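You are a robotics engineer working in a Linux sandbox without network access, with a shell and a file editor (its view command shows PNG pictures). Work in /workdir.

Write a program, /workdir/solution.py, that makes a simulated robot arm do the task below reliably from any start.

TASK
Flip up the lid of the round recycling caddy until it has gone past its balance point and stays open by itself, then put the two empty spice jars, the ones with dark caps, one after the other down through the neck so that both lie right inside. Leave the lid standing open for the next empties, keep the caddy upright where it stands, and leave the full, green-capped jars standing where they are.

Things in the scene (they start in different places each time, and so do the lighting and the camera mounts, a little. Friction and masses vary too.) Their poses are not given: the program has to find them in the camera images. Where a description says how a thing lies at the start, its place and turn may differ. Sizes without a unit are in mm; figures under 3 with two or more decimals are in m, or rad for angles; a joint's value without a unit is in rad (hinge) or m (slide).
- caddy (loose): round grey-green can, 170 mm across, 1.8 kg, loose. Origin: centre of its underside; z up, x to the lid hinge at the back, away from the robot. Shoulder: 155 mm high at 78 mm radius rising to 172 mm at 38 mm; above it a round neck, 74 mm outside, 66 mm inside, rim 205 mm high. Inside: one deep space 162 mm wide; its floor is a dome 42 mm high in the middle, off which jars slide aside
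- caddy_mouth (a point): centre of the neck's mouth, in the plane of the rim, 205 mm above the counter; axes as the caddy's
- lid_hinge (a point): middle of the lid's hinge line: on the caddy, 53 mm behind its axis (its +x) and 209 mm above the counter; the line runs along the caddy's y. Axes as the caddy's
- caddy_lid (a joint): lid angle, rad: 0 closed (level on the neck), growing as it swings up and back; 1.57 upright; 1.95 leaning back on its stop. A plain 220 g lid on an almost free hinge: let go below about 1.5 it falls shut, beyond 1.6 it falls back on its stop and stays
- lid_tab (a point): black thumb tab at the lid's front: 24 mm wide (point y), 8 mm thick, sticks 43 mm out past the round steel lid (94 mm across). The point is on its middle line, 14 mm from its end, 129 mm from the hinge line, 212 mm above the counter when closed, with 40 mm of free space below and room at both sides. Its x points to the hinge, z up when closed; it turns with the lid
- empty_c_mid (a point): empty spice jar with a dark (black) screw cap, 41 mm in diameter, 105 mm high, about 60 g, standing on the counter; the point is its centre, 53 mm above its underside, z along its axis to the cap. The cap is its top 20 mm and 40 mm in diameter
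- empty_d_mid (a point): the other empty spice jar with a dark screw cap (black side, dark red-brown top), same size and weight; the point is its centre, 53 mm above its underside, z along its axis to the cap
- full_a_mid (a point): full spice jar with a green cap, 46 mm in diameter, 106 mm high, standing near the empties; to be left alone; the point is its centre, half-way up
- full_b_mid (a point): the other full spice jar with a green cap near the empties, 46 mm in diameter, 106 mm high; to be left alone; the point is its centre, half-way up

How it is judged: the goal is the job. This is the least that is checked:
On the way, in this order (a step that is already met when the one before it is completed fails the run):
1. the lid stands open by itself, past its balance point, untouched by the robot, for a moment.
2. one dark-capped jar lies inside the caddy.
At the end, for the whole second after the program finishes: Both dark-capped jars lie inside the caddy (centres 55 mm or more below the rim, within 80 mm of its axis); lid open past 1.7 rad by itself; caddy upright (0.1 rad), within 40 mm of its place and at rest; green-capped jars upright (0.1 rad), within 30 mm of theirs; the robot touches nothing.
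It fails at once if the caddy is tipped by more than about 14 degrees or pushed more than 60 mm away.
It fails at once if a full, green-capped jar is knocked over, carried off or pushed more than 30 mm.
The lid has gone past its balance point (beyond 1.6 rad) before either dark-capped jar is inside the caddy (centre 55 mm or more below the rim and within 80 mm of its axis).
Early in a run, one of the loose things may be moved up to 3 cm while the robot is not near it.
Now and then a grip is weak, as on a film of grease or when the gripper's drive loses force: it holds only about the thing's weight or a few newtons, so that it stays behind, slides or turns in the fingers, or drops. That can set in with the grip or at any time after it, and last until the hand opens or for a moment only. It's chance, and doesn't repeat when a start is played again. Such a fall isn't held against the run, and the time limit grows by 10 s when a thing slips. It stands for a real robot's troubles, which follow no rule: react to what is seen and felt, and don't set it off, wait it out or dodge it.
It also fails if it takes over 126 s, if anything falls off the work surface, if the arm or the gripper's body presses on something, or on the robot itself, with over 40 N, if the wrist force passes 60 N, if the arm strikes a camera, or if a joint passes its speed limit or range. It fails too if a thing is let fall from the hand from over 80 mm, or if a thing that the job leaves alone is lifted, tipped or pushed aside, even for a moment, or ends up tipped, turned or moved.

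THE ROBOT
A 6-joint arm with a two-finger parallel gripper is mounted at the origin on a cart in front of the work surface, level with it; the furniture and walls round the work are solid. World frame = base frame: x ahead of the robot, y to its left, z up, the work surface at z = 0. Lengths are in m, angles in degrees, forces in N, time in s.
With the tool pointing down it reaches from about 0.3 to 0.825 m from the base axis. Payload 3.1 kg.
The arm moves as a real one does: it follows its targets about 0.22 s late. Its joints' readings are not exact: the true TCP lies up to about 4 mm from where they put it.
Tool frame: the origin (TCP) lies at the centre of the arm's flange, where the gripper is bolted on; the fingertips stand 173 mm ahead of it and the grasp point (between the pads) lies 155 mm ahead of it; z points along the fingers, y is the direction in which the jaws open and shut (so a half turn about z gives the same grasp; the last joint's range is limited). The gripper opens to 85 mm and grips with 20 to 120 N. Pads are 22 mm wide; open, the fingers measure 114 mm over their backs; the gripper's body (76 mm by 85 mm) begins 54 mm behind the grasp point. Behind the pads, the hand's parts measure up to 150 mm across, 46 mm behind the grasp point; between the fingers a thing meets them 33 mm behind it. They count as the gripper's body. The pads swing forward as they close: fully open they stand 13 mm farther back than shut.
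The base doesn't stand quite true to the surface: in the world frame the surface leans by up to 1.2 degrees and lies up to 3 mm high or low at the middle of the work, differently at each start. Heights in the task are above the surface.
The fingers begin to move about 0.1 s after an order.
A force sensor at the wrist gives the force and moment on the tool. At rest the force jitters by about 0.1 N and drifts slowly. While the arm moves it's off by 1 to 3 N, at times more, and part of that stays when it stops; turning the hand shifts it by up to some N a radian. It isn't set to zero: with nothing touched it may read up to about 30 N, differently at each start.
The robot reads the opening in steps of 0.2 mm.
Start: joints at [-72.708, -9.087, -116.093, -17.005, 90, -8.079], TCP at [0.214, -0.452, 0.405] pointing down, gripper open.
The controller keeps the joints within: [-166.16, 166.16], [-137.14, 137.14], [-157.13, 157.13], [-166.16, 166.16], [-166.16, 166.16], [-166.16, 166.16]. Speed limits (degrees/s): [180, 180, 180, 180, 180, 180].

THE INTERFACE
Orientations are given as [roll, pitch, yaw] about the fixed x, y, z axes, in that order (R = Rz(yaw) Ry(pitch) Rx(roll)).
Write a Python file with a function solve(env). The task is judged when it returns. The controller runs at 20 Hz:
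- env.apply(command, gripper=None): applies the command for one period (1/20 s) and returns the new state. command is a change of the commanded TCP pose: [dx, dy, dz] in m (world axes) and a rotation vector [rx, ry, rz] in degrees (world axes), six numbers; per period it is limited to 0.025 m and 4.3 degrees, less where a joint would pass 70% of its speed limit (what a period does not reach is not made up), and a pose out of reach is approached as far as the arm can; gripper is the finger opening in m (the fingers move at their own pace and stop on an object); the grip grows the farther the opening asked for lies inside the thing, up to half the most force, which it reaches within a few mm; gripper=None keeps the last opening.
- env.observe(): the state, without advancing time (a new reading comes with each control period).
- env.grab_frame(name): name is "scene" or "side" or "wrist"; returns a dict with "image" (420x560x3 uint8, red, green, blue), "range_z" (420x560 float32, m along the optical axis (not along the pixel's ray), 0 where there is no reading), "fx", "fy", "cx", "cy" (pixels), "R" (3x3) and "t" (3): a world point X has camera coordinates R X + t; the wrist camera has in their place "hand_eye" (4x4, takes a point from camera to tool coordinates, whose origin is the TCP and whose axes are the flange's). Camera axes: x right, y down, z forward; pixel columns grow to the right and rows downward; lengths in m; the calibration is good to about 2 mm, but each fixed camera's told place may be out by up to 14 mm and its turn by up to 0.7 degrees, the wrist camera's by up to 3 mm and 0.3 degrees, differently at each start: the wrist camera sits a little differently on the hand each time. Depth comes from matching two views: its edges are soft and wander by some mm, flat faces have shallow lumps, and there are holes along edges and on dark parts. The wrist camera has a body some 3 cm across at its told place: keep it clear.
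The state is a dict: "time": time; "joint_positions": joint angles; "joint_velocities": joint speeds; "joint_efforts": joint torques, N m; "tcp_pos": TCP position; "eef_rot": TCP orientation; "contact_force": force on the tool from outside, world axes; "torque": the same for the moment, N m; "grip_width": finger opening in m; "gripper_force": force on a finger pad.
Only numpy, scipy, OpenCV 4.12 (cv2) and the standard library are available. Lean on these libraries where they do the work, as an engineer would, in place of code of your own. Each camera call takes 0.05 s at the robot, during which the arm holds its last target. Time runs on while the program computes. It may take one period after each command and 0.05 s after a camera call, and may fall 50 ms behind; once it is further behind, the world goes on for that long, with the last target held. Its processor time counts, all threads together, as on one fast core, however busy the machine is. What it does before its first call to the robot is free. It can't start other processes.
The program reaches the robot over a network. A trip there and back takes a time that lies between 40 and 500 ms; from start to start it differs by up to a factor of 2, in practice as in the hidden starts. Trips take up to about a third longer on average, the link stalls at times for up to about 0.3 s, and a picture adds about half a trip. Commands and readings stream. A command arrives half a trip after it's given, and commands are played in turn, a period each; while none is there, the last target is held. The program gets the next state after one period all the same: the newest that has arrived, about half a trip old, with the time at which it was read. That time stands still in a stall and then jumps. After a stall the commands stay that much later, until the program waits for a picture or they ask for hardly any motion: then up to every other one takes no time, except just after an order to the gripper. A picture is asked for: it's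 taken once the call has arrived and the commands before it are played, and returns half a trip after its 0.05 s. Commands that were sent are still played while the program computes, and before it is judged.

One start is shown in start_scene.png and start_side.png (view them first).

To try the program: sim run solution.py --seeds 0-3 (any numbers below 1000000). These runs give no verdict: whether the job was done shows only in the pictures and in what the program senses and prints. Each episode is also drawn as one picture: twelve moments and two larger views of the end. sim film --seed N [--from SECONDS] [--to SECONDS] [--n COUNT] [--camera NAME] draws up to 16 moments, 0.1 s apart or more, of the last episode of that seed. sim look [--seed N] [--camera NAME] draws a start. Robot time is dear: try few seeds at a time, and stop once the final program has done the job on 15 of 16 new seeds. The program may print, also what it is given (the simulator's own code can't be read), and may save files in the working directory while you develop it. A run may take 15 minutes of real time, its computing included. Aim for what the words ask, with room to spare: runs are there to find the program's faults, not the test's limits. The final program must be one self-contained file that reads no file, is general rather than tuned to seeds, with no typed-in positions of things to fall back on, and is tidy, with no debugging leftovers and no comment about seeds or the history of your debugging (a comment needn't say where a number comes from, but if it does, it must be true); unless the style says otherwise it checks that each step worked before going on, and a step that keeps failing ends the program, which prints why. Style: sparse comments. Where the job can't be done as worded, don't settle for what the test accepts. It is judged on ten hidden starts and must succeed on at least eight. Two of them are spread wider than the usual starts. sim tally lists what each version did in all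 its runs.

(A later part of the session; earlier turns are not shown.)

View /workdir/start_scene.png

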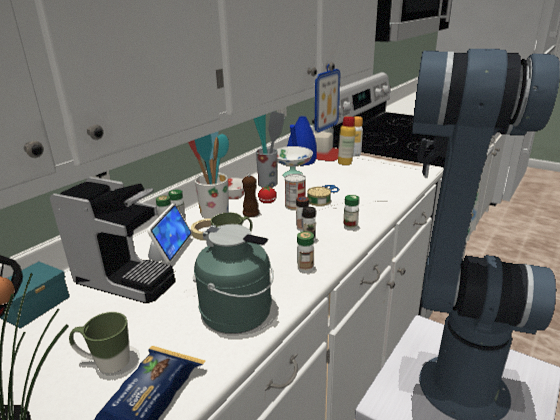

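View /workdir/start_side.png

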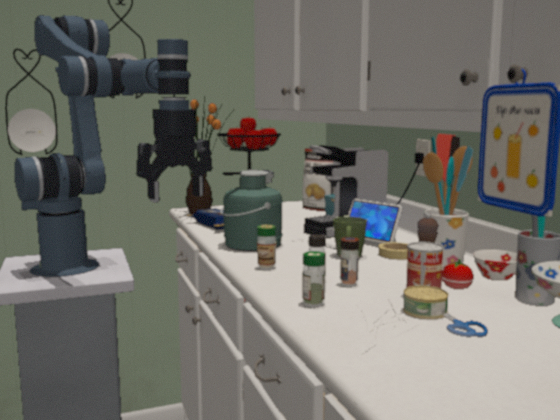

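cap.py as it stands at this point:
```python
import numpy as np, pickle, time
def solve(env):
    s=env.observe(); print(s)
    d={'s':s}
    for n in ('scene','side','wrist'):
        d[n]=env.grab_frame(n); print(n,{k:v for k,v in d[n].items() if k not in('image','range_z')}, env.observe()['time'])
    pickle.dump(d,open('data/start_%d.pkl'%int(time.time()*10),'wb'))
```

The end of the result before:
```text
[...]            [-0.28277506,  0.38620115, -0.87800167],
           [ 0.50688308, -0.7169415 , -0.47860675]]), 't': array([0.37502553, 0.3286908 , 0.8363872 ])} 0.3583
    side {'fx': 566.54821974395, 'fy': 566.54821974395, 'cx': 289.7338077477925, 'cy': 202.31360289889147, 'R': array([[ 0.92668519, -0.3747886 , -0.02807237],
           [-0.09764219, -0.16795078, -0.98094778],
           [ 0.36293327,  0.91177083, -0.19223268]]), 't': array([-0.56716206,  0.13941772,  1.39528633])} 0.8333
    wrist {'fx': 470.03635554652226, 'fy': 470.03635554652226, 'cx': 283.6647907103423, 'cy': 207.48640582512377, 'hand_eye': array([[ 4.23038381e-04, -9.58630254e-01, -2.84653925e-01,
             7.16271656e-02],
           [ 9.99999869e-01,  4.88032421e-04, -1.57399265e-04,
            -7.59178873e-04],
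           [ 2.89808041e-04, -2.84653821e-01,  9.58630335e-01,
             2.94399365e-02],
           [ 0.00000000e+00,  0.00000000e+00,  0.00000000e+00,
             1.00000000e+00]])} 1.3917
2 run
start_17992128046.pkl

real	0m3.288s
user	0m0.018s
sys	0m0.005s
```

```bash
cd /workdir; python3 -c "
import cv2,numpy as np
im=[cv2.imread('pics/look_%d.png'%i) for i in range(1,9)]
print([i.shape for i in im])
im=[cv2.resize(i,(560,420)) for i in im]
cv2.imwrite('m.png',np.vstack([np.hstack(im[:3]),np.hstack(im[3:6]),np.hstack(im[6:]+im[:1])]))"; ls pics
```

View /workdir/m.png

```text
[(420, 560, 3), (420, 560, 3), (420, 560, 3), (420, 560, 3), (420, 560, 3), (420, 560, 3), (420, 560, 3), (420, 560, 3)]
look_1.png
look_2.png
look_3.png
look_4.png
look_5.png
look_6.png
look_7.png
look_8.png
```

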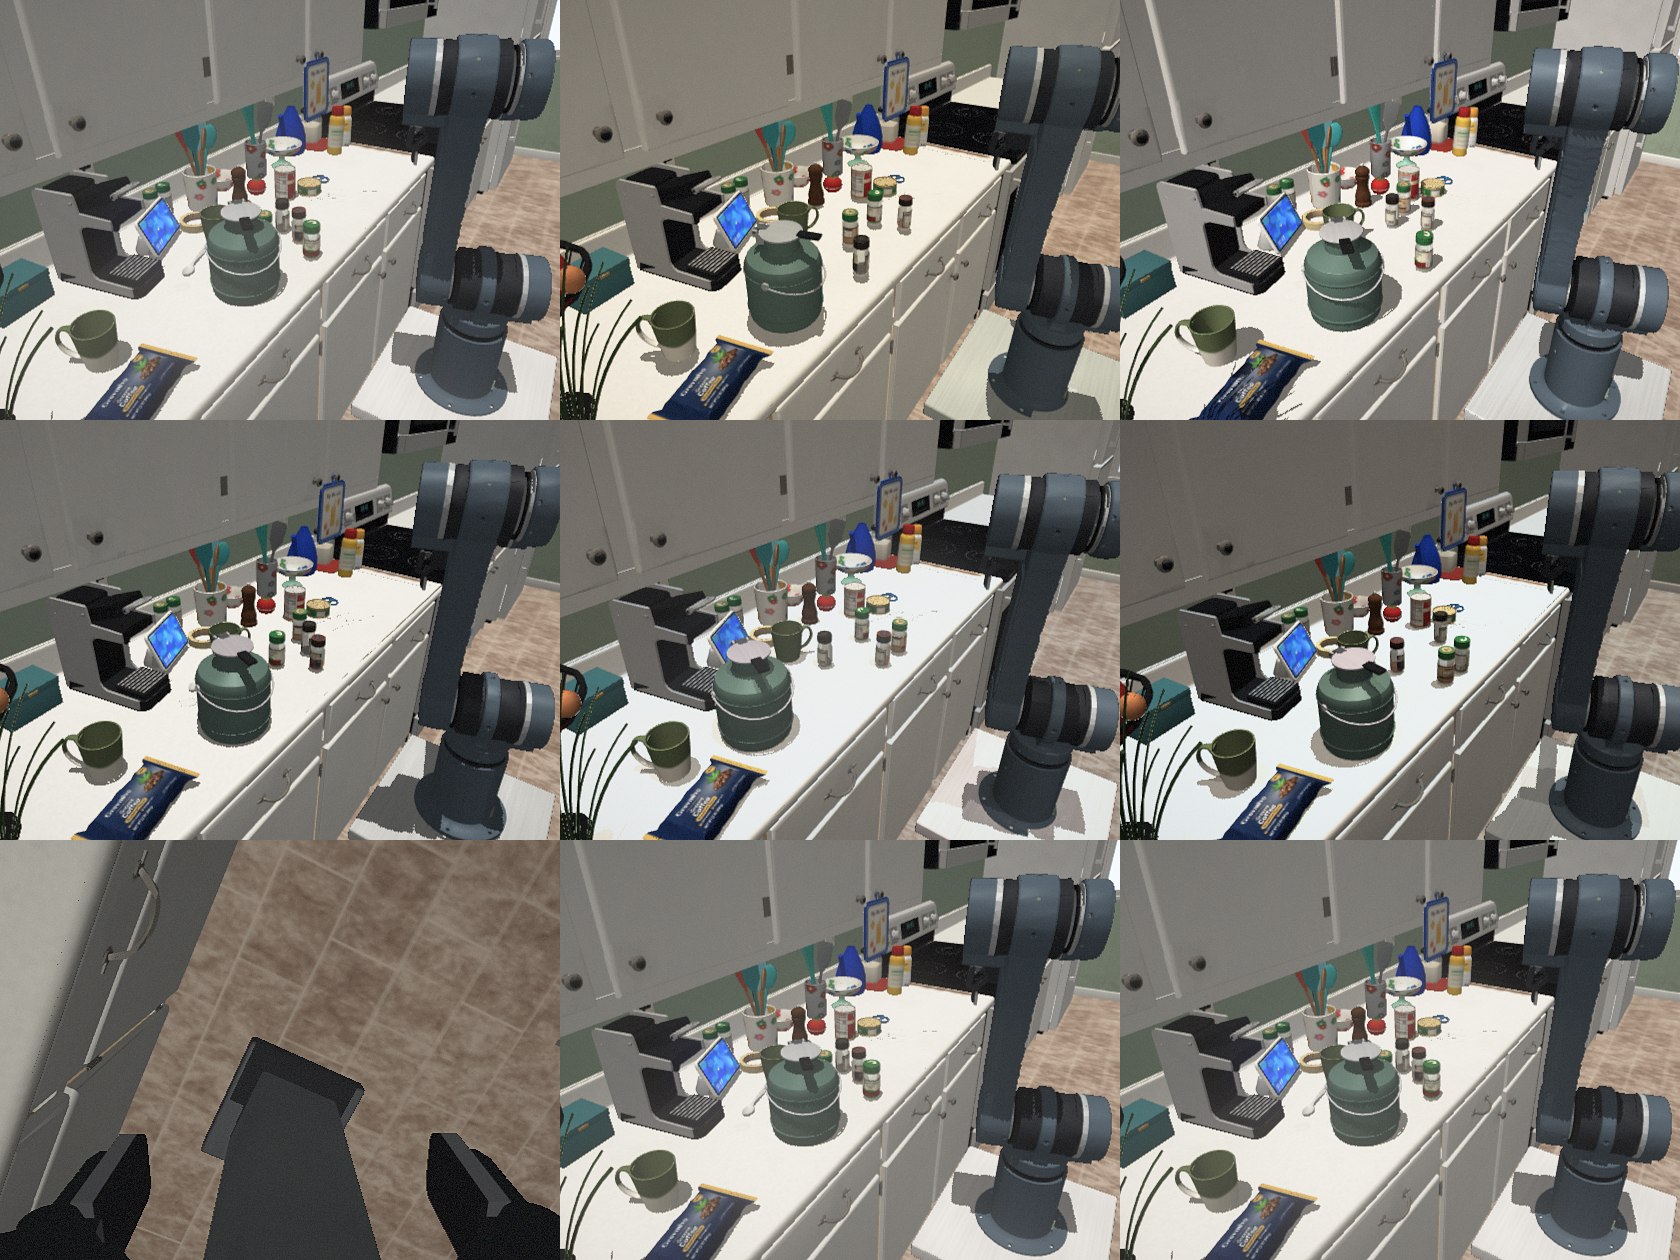

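```bash
cd /workdir; cat > viz.py <<'E'
import numpy as np,cv2,pickle,sys
from scipy.spatial.transform import Rotation as Ro
def cloud(f,s=None):
    z=f['range_z'];v,u=np.mgrid[:420,:560]
    P=np.dstack([(u-f['cx'])/f['fx']*z,(v-f['cy'])/f['fy']*z,z])
    if 'R' in f: W=(P-f['t'])@f['R']
    else:
        H=f['hand_eye'];R=Ro.from_euler('xyz',s['eef_rot'],degrees=True).as_matrix()
        W=(P@H[:3,:3].T+H[:3,3])@R.T+s['tcp_pos']
    return W[z>0],f['image'][z>0]
def top(W,C,x=(0.2,1.1),y=(-.6,.6),res=.0015,zmax=.4,dot=1):
    k=(W[:,2]<zmax)&(W[:,2]>-.03);W=W[k];C=C[k];o=np.argsort(W[:,2]);W=W[o];C=C[o]
    h=int((x[1]-x[0])/res);w=int((y[1]-y[0])/res)
    im=np.zeros((h,w,3),np.uint8);hm=im.copy()
    r=((x[1]-W[:,0])/res).astype(int);c=((y[1]-W[:,1])/res).astype(int);k=(r>=0)&(r<h-dot)&(c>=0)&(c<w-dot)
    col=cv2.applyColorMap(np.clip(W[:,2]/.25*255,0,255).astype(np.uint8)[:,None],cv2.COLORMAP_JET)[:,0]
    for a in range(dot+1):
      for b in range(dot+1):
        im[r[k]+a,c[k]+b]=C[k][:,::-1];hm[r[k]+a,c[k]+b]=col[k]
    for I in(im,hm):
      for g in np.arange(-1,1.2,.1):
        rr=int((x[1]-g)/res);cc=int((y[1]-g)/res)
        cv2.line(I,(0,rr),(w,rr),(90,90,90));cv2.line(I,(cc,0),(cc,h),(90,90,90))
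        cv2.putText(I,'%.1f'%g,(0,rr),0,.4,(255,0,255));cv2.putText(I,'%.1f'%g,(cc,12),0,.4,(255,0,255))
    return np.hstack([im,hm])
E
python3 -c "
from viz import *
import glob
d=pickle.load(open(glob.glob('data/start*')[0],'rb'))
A=[cloud(d[n]) for n in('scene','side')]
for n in('scene','side'): print(-d[n]['R'].T@d[n]['t'])
cv2.imwrite('m.png',np.vstack([top(*a) for a in A]))
W=np.vstack([a[0] for a in A]);k=(abs(W[:,1])<.4)&(W[:,0]>.4)
for z in np.arange(.25,.9,.03):
  q=W[k&(abs(W[:,2]-z)<.015)]
  if len(q):print(round(z,2),np.percentile(q[:,0],[.2,5,50]).round(3))
"
```

View /workdir/m.png

```text
[-0.05630091  0.66120643  0.69502293]
[ 0.00873997 -1.46981695  0.34353258]
0.25 [0.48  0.76  0.883]
0.28 [0.704 0.725 0.937]
0.31 [0.818 0.929 1.051]
0.34 [0.729 0.733 0.749]
0.37 [0.718 0.73  0.737]
0.4 [0.709 0.714 0.72 ]
0.43 [0.694 0.713 0.718]
0.46 [0.688 0.695 0.718]
0.49 [0.711 0.714 0.718]
0.52 [0.712 0.715 0.719]
0.55 [0.711 0.714 0.72 ]
0.58 [0.712 0.715 0.72 ]
0.61 [0.713 0.715 0.719]
0.64 [0.712 0.715 0.72 ]
0.67 [0.717 0.719 0.73 ]
0.7 [0.725 0.728 0.733]
0.73 [0.727 0.729 0.734]
0.76 [0.733 0.733 0.735]
```

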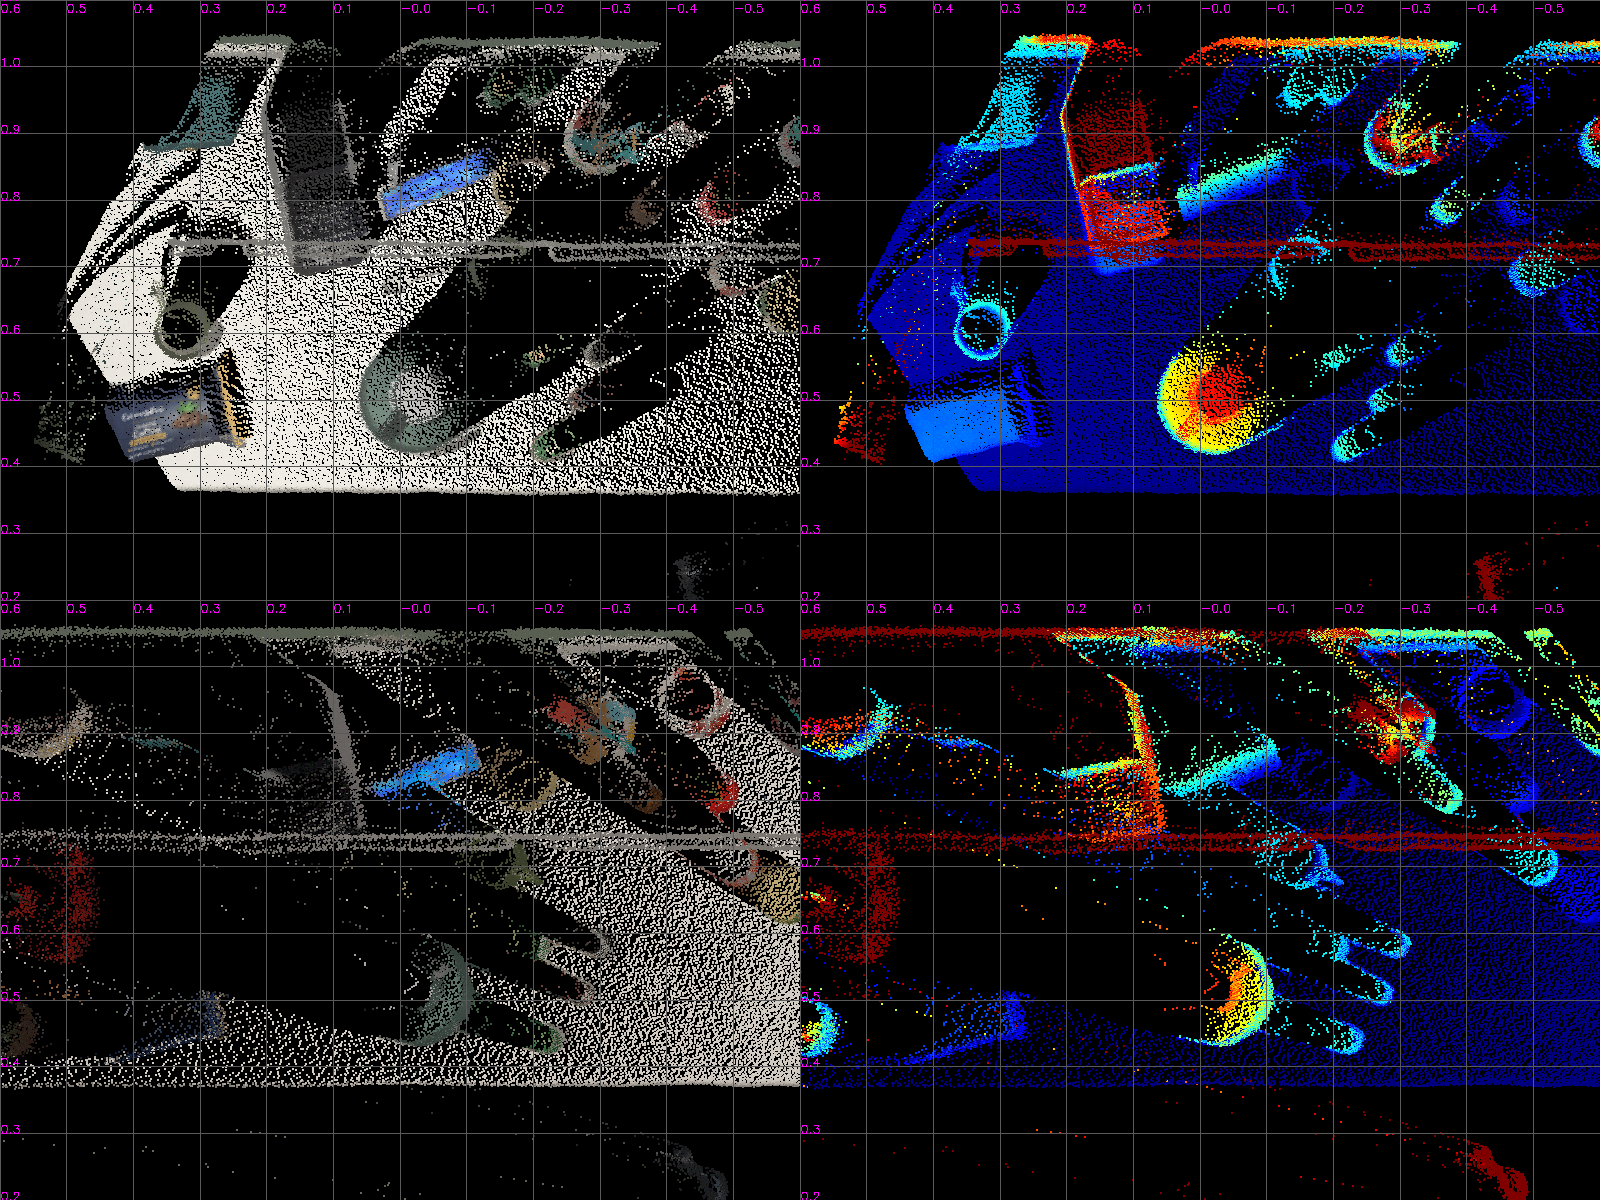

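```bash
cd /workdir; cat > cap.py <<'E'
import numpy as np, pickle, time
from scipy.spatial.transform import Rotation as Ro
def down(yaw,tilt=0): return Ro.from_euler('z',yaw,degrees=True)*Ro.from_euler('y',-tilt,degrees=True)*Ro.from_euler('x',180,degrees=True)
def solve(env):
    s=env.observe(); log=[];shots=[]
    st={'p':s['tcp_pos'].copy(),'R':Ro.from_euler('xyz',s['eef_rot'],degrees=True)}
    def ap(c,g=None):
        s=env.apply(c,g);log.append((s,st['p'].copy(),st['R'].as_rotvec()));return s
    def move(p,R,g=None):
        dp=np.array(p)-st['p'];dr=(R*st['R'].inv()).as_rotvec(degrees=True)
        n=int(max(np.linalg.norm(dp)/.008,np.linalg.norm(dr)/2,8))
        u=(1-np.cos(np.linspace(0,np.pi,n+1)))/2
        for d in np.diff(u):
            st['p']=st['p']+dp*d;st['R']=Ro.from_rotvec(dr*d,degrees=True)*st['R']
            ap(np.r_[dp*d,dr*d],g)
        for i in range(20): s=ap(np.zeros(6))
        print(s['time'],(s['tcp_pos']-st['p']).round(4),s['joint_positions'].round(1),s['contact_force'].round(1),s['grip_width'])
    def shot(*ns):
        for n in ns or('wrist',):
            f=env.grab_frame(n);shots.append((n,f,env.observe()))
    shot('scene','side','wrist')
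    move([.48,-.27,.48],down(-90));shot()
    move([.48,-.2,.48],down(-90));shot()
    move([.48,0,.52],down(-90));shot()
    move([.48,0,.48],down(-150),.04);shot()
    move([.42,0,.48],down(0),0.0);shot()
    move([.33,0,.45],down(0,40));shot('wrist','scene','side')
    move([.38,0,.47],down(25,35),.04);shot('wrist','scene','side')
    move([.45,-.25,.36],down(-120),.06);shot()
    pickle.dump((log,shots),open('data/exp_%d.pkl'%int(shots[0][1]['t'][0]*1e5),'wb'))
E
sim run cap.py --seeds 2-3; ls data
```

```text
seed 2: ran (29.51 s, 0.05 s of it while the program computed)
  peaks (forces smoothed over 0.04 s; joint_speed as a share of its limit): {'wrist_N': 3.23, 'joint_speed': 0.49}
  printed:
    4.0583 [-0.0009 -0.0021  0.0053] [-36.8  -2.8 -97.4  -4.8  89.2  53.3] [-0.6 -2.7 -6.2] 0.08549799999999999
    5.8417 [-0.0008 -0.0022  0.0053] [ -30.6   -8.1 -102.2   -4.2   89.2   59.6] [-0.8 -2.4 -6.3] 0.08549799999999999
    8.4917 [-0.0009 -0.0022  0.0053] [  -8.6  -15.3 -101.3    4.1   89.2   81.6] [-0.5 -2.6 -6.8] 0.08549799999999999
    11.375 [-0.0009 -0.0015  0.0056] [  -8.6  -15.3 -107.3   -1.3   89.7  141.5] [-2.7 -2.9 -6.5] 0.039928
    16.55 [-0.0008 -0.0021  0.0053] [  -9.9  -26.6 -115.8   -0.    89.9   -9.8] [-0.   0.4 -6.4] 0.0
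    18.9667 [-0.0009 -0.0021  0.0054] [ -14.4  -37.8 -150.   -62.1   99.   -10.9] [-1.2  0.9 -6.1] 0.0
    21.8833 [-0.0009 -0.0026  0.0051] [ -14.4  -32.8 -138.6  -45.1  111.5  -33.4] [-1.7  0.  -5.6] 0.039928
    27.6583 [-0.0008 -0.0021  0.0053] [ -37.    -3.7 -118.   -24.1   89.2   83.1] [-1.7 -2.9 -6.6] 0.059891999999999994
seed 3: ran (31.07 s)
  peaks (forces smoothed over 0.04 s; joint_speed as a share of its limit): {'wrist_N': 3.05, 'joint_speed': 0.49}
  printed:
    4.3583 [-0.0019 -0.0026  0.0053] [-36.9  -2.9 -97.5  -4.8  89.2  53.3] [ 2.5 -0.8  0.2] 0.08549799999999999
    6.3 [-0.0018 -0.0027  0.0053] [ -30.7   -8.3 -102.3   -4.1   89.2   59.6] [ 2.6 -0.7  0.3] 0.08549799999999999
    9.075 [-0.0019 -0.0028  0.0052] [  -8.7  -15.4 -101.4    4.2   89.1   81.6] [ 2.6 -0.2 -0.2] 0.08549799999999999
    12.0833 [-0.0018 -0.0019  0.0055] [  -8.7  -15.4 -107.4   -1.2   89.8  141.5] [ 2.2 -2.2 -0.1] 0.039928
    17.325 [-0.0018 -0.0025  0.0053] [ -10.   -26.8 -115.9    0.    89.8   -9.7] [0.7 0.2 0.1] 0.0
    19.8417 [-0.0019 -0.0026  0.0055] [ -14.5  -38.2 -150.1  -61.8   99.   -10.9] [ 1.   0.3 -0.3] 0.0
    22.9917 [-0.0019 -0.0032  0.005 ] [ -14.6  -33.1 -138.7  -44.9  111.5  -33.4] [ 0.2  0.  -0.3] 0.039928
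    29.1167 [-0.0018 -0.0025  0.0053] [ -37.2   -3.8 -118.1  -24.    89.2   83.1] [ 3.1 -1.2 -0.1] 0.059891999999999994
seed 2 drawn, picture: /workdir/pics/film_4_2.png
seed 3 drawn, picture: /workdir/pics/film_4_3.png
2 run
exp_33410.pkl
exp_34620.pkl
start_17992128046.pkl
```

```bash
cd /workdir; cat > kin.py <<'E'
from viz import *
from scipy.optimize import least_squares
log,shots=pickle.load(open('data/exp_33410.pkl','rb'))
Q=np.radians([l[0]['joint_positions'] for l in log])[::3];P=np.array([l[0]['tcp_pos'] for l in log])[::3]
R=Ro.from_euler('xyz',[l[0]['eef_rot'] for l in log],degrees=True)[::3]
import itertools
def rot(a,q):return Ro.from_euler(a,q)
best=[]
for s2,s3,s4,s5,s6 in itertools.product((1,-1),repeat=5):
 for o in (0,90,180,270):
  for o5 in (0,90,180,270):
    Rr=rot('z',Q[:,0])*rot('y',s2*Q[:,1]+s3*Q[:,2]+s4*Q[:,3]+np.radians(o))*rot('x',s5*Q[:,4]+np.radians(o5))*rot('z',s6*Q[:,5])
    D=Rr.inv()*R; best.append(((D*D[0].inv()).magnitude().max(),s2,s3,s4,s5,s6,o,o5,D[0].as_euler('xyz',degrees=True).round(1).tolist()))
best.sort();print(*best[:6],sep='\n')
_,s2,s3,s4,s5,s6,o,o5,_=best[0]
R1=rot('z',Q[:,0]);R2=R1*rot('y',s2*Q[:,1]);R3=R2*rot('y',s3*Q[:,2]);R4=R3*rot('y',s4*Q[:,3])
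A=np.concatenate([np.tile(np.eye(3)[None,:,2:],(len(Q),1,1)),R1.as_matrix()[:,:,:2],R2.as_matrix()[:,:,[0,2]],R3.as_matrix()[:,:,[0,2]],R4.as_matrix()[:,:,[0,2]],R.as_matrix()[:,:,2:]],2).reshape(-1,10)
x=np.linalg.lstsq(A,P.ravel(),rcond=None)[0];print(x.round(4),abs(A@x-P.ravel()).max())
for l in log[:14]:print(l[0]['time'],l[0]['tcp_pos'].round(4),l[1].round(4))
print([ (n,s['time']) for n,f,s in shots]); print(shots[0][2]['tcp_pos'],shots[2][2]['tcp_pos'],shots[2][2]['eef_rot'])
im=[f['image'][...,::-1] for n,f,s in shots[3:]]
cv2.imwrite('m.png',np.vstack([np.hstack(im[i:i+3]) for i in range(0,12,3)]))
E
python3 kin.py
```

View /workdir/m.png

```text
(np.float64(1.0202368938037752e-15), 1, -1, 1, -1, 1, 90, 90, [-0.0, 0.0, 180.0])
(np.float64(1.0514578135213192e-15), 1, -1, 1, -1, -1, 90, 270, [180.0, 0.0, -180.0])
(np.float64(1.387872892364134e-15), 1, -1, 1, 1, 1, 270, 90, [0.0, 0.0, -0.0])
(np.float64(1.7057430093342324e-15), 1, -1, 1, 1, -1, 270, 270, [-180.0, -0.0, 0.0])
(np.float64(0.7469201885665584), 1, -1, 1, -1, -1, 270, 90, [-179.7, -0.0, -0.0])
(np.float64(0.7469201885665587), 1, -1, 1, -1, 1, 270, 270, [0.3, 0.0, 0.0])
[ 0.2342  0.      0.0703  0.      0.338  -0.      0.3563 -0.      0.2076
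  0.0591] 5.551115123125783e-16
1.0583 [ 0.2151 -0.4497  0.3995] [ 0.2155 -0.4494  0.3995]
1.1083 [ 0.2151 -0.4497  0.3995] [ 0.2166 -0.4486  0.3999]
1.1583 [ 0.2151 -0.4497  0.3995] [ 0.2186 -0.4473  0.4005]
1.2083 [ 0.2151 -0.4497  0.3995] [ 0.2213 -0.4455  0.4013]
1.25 [ 0.2151 -0.4497  0.3995] [ 0.2247 -0.4432  0.4023]
1.3083 [ 0.2151 -0.4497  0.3995] [ 0.2288 -0.4404  0.4036]
1.3417 [ 0.2151 -0.4497  0.3995] [ 0.2337 -0.4371  0.4051]
1.3917 [ 0.2151 -0.4497  0.3995] [ 0.2392 -0.4333  0.4068]
1.4583 [ 0.2151 -0.4495  0.3999] [ 0.2454 -0.4292  0.4086]
1.5083 [ 0.2158 -0.449   0.4004] [ 0.2521 -0.4246  0.4107]
1.55 [ 0.2167 -0.4483  0.401 ] [ 0.2594 -0.4196  0.4129]
1.6083 [ 0.2188 -0.4472  0.403 ] [ 0.2673 -0.4143  0.4153]
1.6583 [ 0.2213 -0.4459  0.4054] [ 0.2756 -0.4087  0.4178]
1.7083 [ 0.2243 -0.444   0.4075] [ 0.2843 -0.4028  0.4205]
[('scene', 0.2583), ('side', 0.65), ('wrist', 1.0), ('wrist', 4.4333), ('wrist', 6.25), ('wrist', 8.8833), ('wrist', 11.8083), ('wrist', 17.025), ('wrist', 19.4917), ('scene', 19.9083), ('side', 20.3), ('wrist', 22.2833), ('scene', 22.65), ('side', 23.0083), ('wrist', 28.05)]
[ 0.2150854  -0.44967346  0.39947003] [ 0.21508299 -0.44967148  0.39947256] [-179.72832719    0.78553819  -64.4838592 ]
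```

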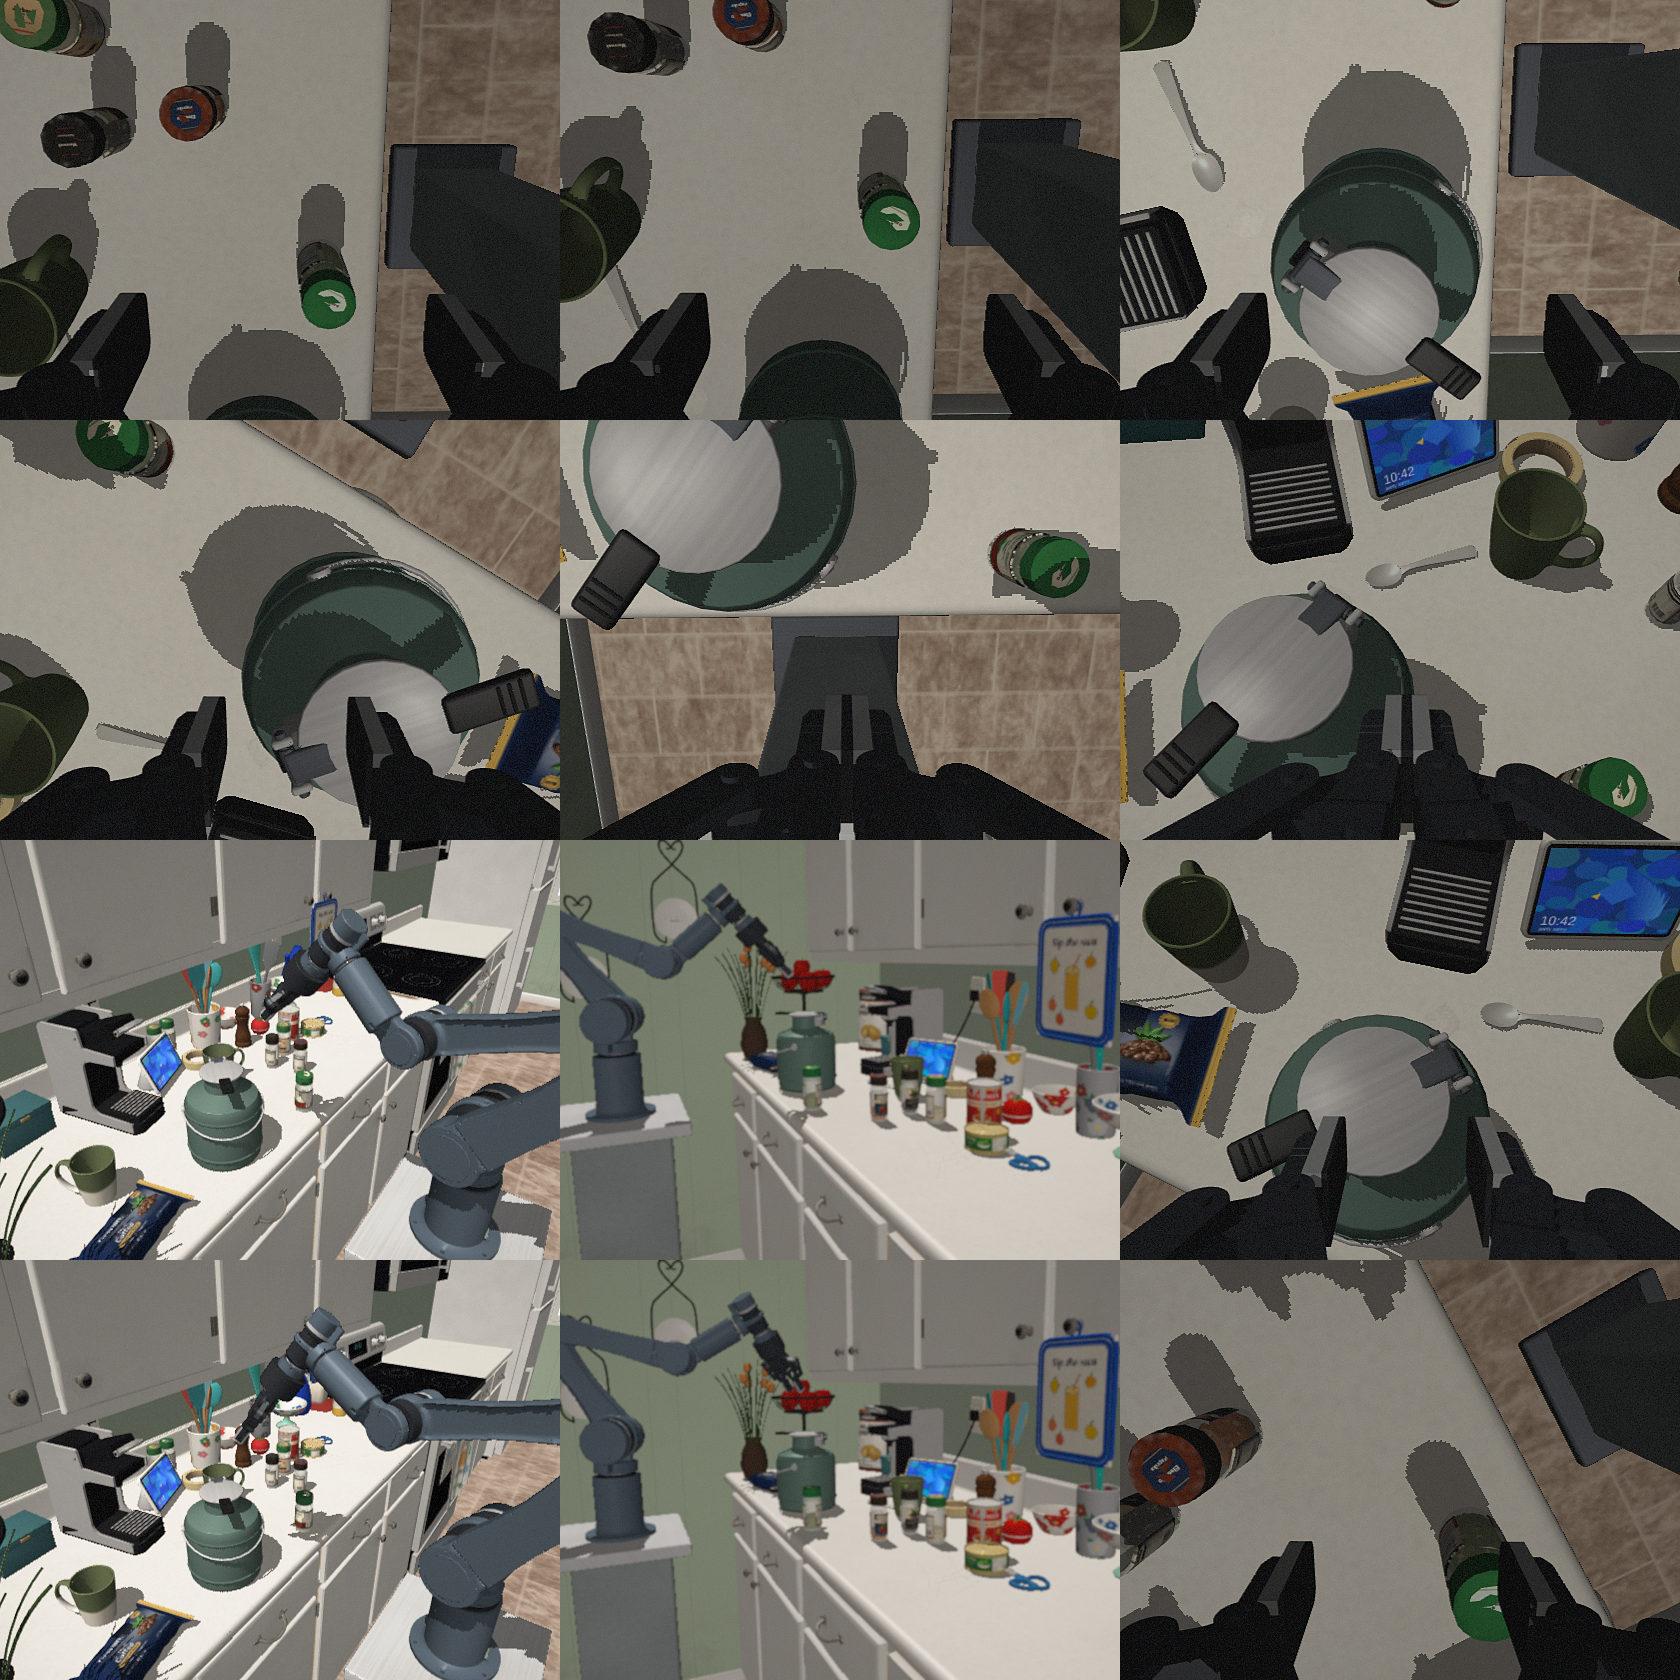

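```bash
cd /workdir; cat > a.py <<'E'
from viz import *
rows=[];rows2=[]
for fn in('exp_33410','exp_34620'):
  log,shots=pickle.load(open('data/%s.pkl'%fn,'rb'))
  r=[];r2=[]
  for i in(3,5,7):
    n,f,s=shots[i];z=f['range_z']
    c=cv2.applyColorMap(np.clip((z-.08)/.45*255,0,255).astype(np.uint8),cv2.COLORMAP_TURBO);c[z==0]=0;r.append(c)
  rows.append(np.hstack(r))
  for i in(3,6,7):
    n,f,s=shots[i]
    W,C=cloud(f,dict(eef_rot=[0,0,0],tcp_pos=np.zeros(3)));k=W[:,2]<.2;W=W[k];C=C[k]
    im=np.full((420,560,3),255,np.uint8)
    col=cv2.applyColorMap(np.clip((W[:,0]+.02)/.05*255,0,255).astype(np.uint8)[:,None],cv2.COLORMAP_JET)[:,0]
    u=(280+W[:,1]*4000).astype(int);v=((.19-W[:,2])*4000).astype(int);k=(u>=0)&(u<560)&(v>=0)&(v<420);im[v[k],u[k]]=col[k]
    for g in range(0,560,40):cv2.line(im,(g,0),(g,420),(200,200,200));cv2.line(im,(0,g),(560,g),(200,200,200))
    r2.append(im)
  rows.append(np.hstack(r2))
cv2.imwrite('m.png',np.vstack(rows))
E
python3 a.py
```

View /workdir/m.png

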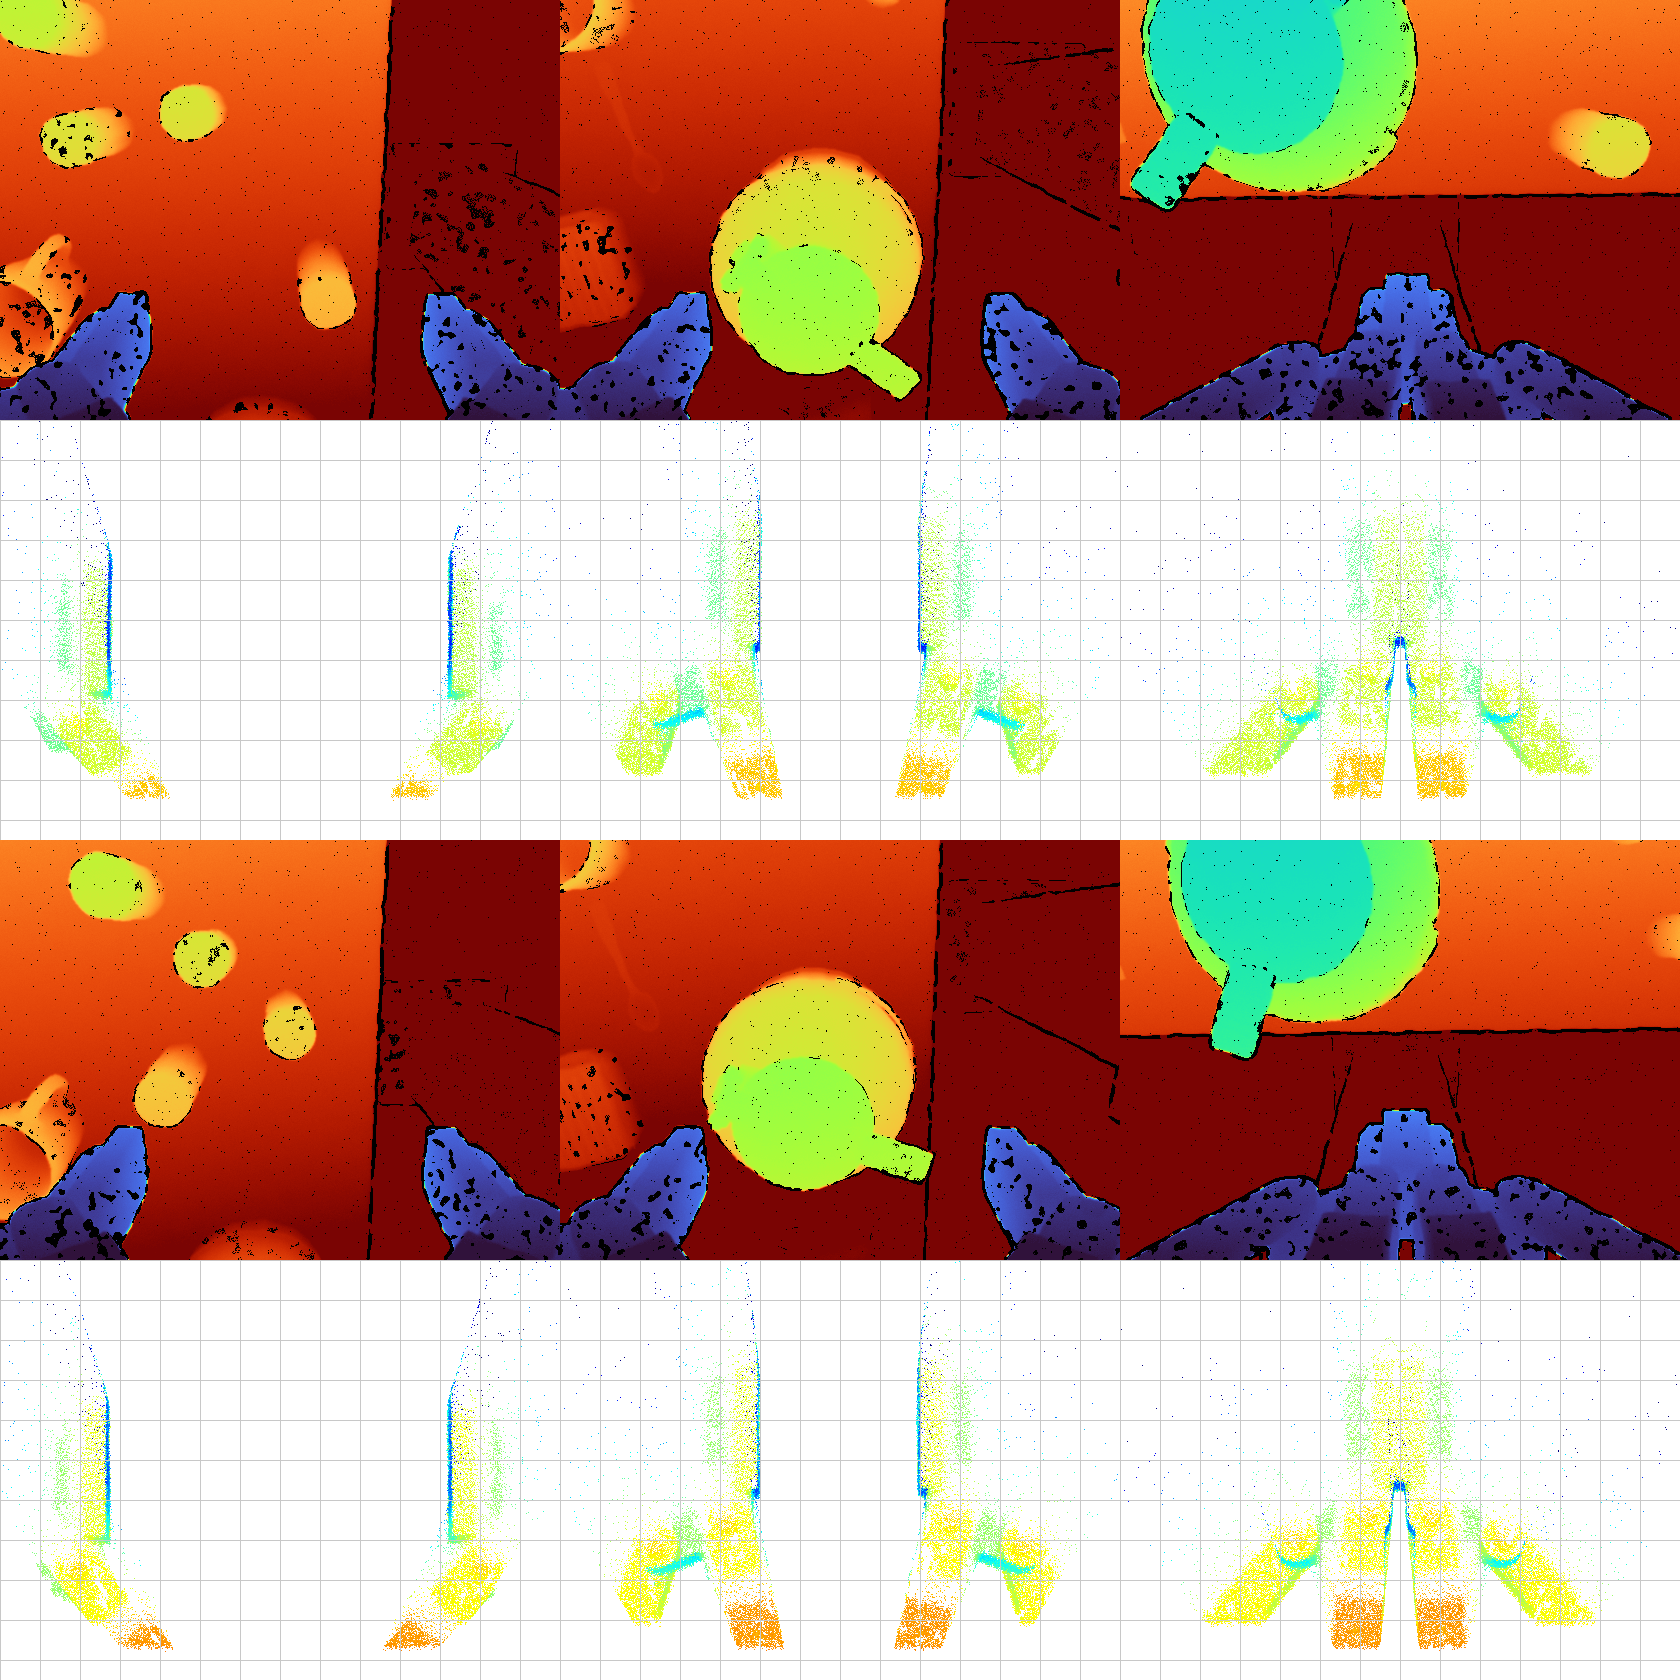

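```bash
cd /workdir; cat > a.py <<'E'
from viz import *
rows=[]
for fn in('exp_33410','exp_34620'):
  log,shots=pickle.load(open('data/%s.pkl'%fn,'rb'))
  r=[]
  for i,u0 in((4,70),(6,140),(8,225)):
    n,f,s=shots[i]
    c=(255*(f['image'][255:395,u0:u0+120,::-1]/255)**.5).astype(np.uint8);r.append(cv2.resize(c,None,fx=4,fy=4,interpolation=0))
    W,C=cloud(f,dict(eef_rot=[0,0,0],tcp_pos=np.zeros(3)));k=W[:,2]<.2;W=W[k]
    w=s['grip_width']/2
    k=(abs(W[:,1])>w+.002)&(abs(W[:,1])<w+.005)
    print(fn,w*2,[(round(z,3),round(np.median(W[k&(abs(W[:,2]-z)<.002),0])*1e3,1),(k&(abs(W[:,2]-z)<.002)).sum().item()) for z in np.arange(.126,.175,.004).tolist() if (k&(abs(W[:,2]-z)<.002)).any()].__repr__().replace('np.float64',''))
    if i==4:
      k=(abs(W[:,0])<.005)&(abs(W[:,2]-.14)<.01)&(abs(abs(W[:,1])-w)<.004);print(np.median(W[k&(W[:,1]>0),1]),np.median(W[k&(W[:,1]<0),1]))
      im=np.full((560,300,3),255,np.uint8);k=abs(abs(W[:,1])-w-.002)<.004;q=W[k]
      u=(150+q[:,0]*7000).astype(int);v=((.19-q[:,2])*7000).astype(int);k=(u>=0)&(u<300)&(v>=0)&(v<560);im[v[k],u[k]]=0
      for g in range(0,560,70):cv2.line(im,(g+10,0),(g+10,560),(200,200,200));cv2.line(im,(0,g),(560,g),(200,200,200))
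      r.append(im)
  rows.append(np.hstack(r))
  for i in (3,4,5,6,7,8,11,14):
    n,f,s=shots[i];W,C=cloud(f,s);k=(abs(W[:,2])<.015)&(W[:,0]>.38);q=W[k]
    for it in range(3):
      A=np.c_[q[:,:2]-[.5,-.1],np.ones(len(q))];x=np.linalg.lstsq(A,q[:,2],rcond=None)[0];e=A@x-q[:,2];q=q[abs(e)<2.5*e.std()]
    k=(abs(W[:,2]-.21)<.012)&(C.min(1)>90)
    print(i,x.round(4),e.std().round(4), np.median(W[k],0).round(4) if k.sum()>100 else '')
cv2.imwrite('m.png',np.vstack(rows))
E
python3 a.py
```

View /workdir/m.png

```text
exp_33410 0.08549799999999999 [(0.126, (8.2), 233), (0.13, (8.1), 231), (0.134, (8.1), 185), (0.138, (8.0), 192), (0.142, (8.1), 182), (0.146, (8.2), 161), (0.15, (8.1), 154), (0.154, (7.9), 56), (0.158, (6.3), 11), (0.162, (-18.6), 15), (0.166, (-4.0), 20), (0.17, (-13.2), 14), (0.174, (-19.3), 1)]
0.04263289894761161 -0.042564454031380705
exp_33410 0.039928 [(0.126, (9.1), 239), (0.13, (8.4), 139), (0.134, (7.9), 327), (0.138, (8.2), 177), (0.142, (8.2), 179), (0.146, (8.3), 159), (0.15, (8.2), 147), (0.154, (8.1), 134), (0.158, (8.1), 134), (0.162, (8.1), 112), (0.166, (7.9), 38), (0.17, (5.4), 15), (0.174, (4.5), 9)]
exp_33410 0.0 [(0.126, (6.0), 397), (0.13, (9.1), 167), (0.134, (7.9), 190), (0.138, (8.1), 174), (0.142, (8.0), 161), (0.146, (7.9), 163), (0.15, (8.1), 143), (0.154, (8.1), 134), (0.158, (8.1), 127), (0.162, (8.2), 118), (0.166, (8.0), 56), (0.17, (7.3), 4)]
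3 [0.0055 0.019  0.0042] 0.0008 
4 [0.0044 0.0187 0.0037] 0.0009 
5 [0.0029 0.0202 0.0026] 0.0009 [0.5008 0.0732 0.2201]
6 [0.0041 0.0221 0.0023] 0.0009 [0.4875 0.0649 0.2193]
7 [0.0052 0.0179 0.0028] 0.0009 [0.495  0.0725 0.2199]
8 [0.0044 0.0172 0.0007] 0.0009 [0.4947 0.0734 0.2177]
11 [0.0049 0.0175 0.0013] 0.0009 [0.4994 0.0692 0.2183]
14 [0.0061 0.0199 0.0039] 0.0007 
exp_34620 0.08549799999999999 [(0.126, (10.4), 247), (0.13, (10.3), 218), (0.134, (10.4), 196), (0.138, (10.4), 178), (0.142, (10.3), 165), (0.146, (10.4), 172), (0.15, (10.4), 131), (0.154, (9.9), 38), (0.158, (8.3), 11), (0.162, (-12.4), 13), (0.166, (-5.5), 21), (0.17, (-6.8), 8)]
0.04239085473893351 -0.043166154348294475
exp_34620 0.039928 [(0.126, (11.3), 205), (0.13, (9.3), 247), (0.134, (10.2), 275), (0.138, (10.4), 191), (0.142, (10.4), 160), (0.146, (10.3), 151), (0.15, (10.3), 156), (0.154, (10.3), 125), (0.158, (10.2), 114), (0.162, (10.0), 96), (0.166, (9.1), 24), (0.17, (-21.3), 11), (0.174, (5.4), 7)]
exp_34620 0.0 [(0.126, (11.0), 345), (0.13, (10.9), 123), (0.134, (10.2), 242), (0.138, (10.4), 182), (0.142, (10.4), 166), (0.146, (10.3), 142), (0.15, (10.3), 165), (0.154, (10.4), 113), (0.158, (10.2), 114), (0.162, (10.2), 101), (0.166, (10.0), 52), (0.17, (7.8), 11), (0.174, (7.0), 2)]
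3 [0.0264 0.0128 0.0013] 0.0009 
4 [0.0259 0.0129 0.0007] 0.0009 
5 [ 0.0238  0.0139 -0.001 ] 0.001 [0.5051 0.062  0.2165]
6 [ 0.0244  0.0105 -0.0006] 0.0009 [0.5092 0.0543 0.2163]
7 [ 0.0203  0.0147 -0.0011] 0.0009 [0.4979 0.0567 0.2162]
8 [ 0.0189  0.0114 -0.0018] 0.0009 [0.4975 0.0576 0.2148]
11 [ 0.019   0.0113 -0.0015] 0.0009 [0.5014 0.0557 0.2154]
14 [0.0272 0.011  0.0012] 0.0007
```

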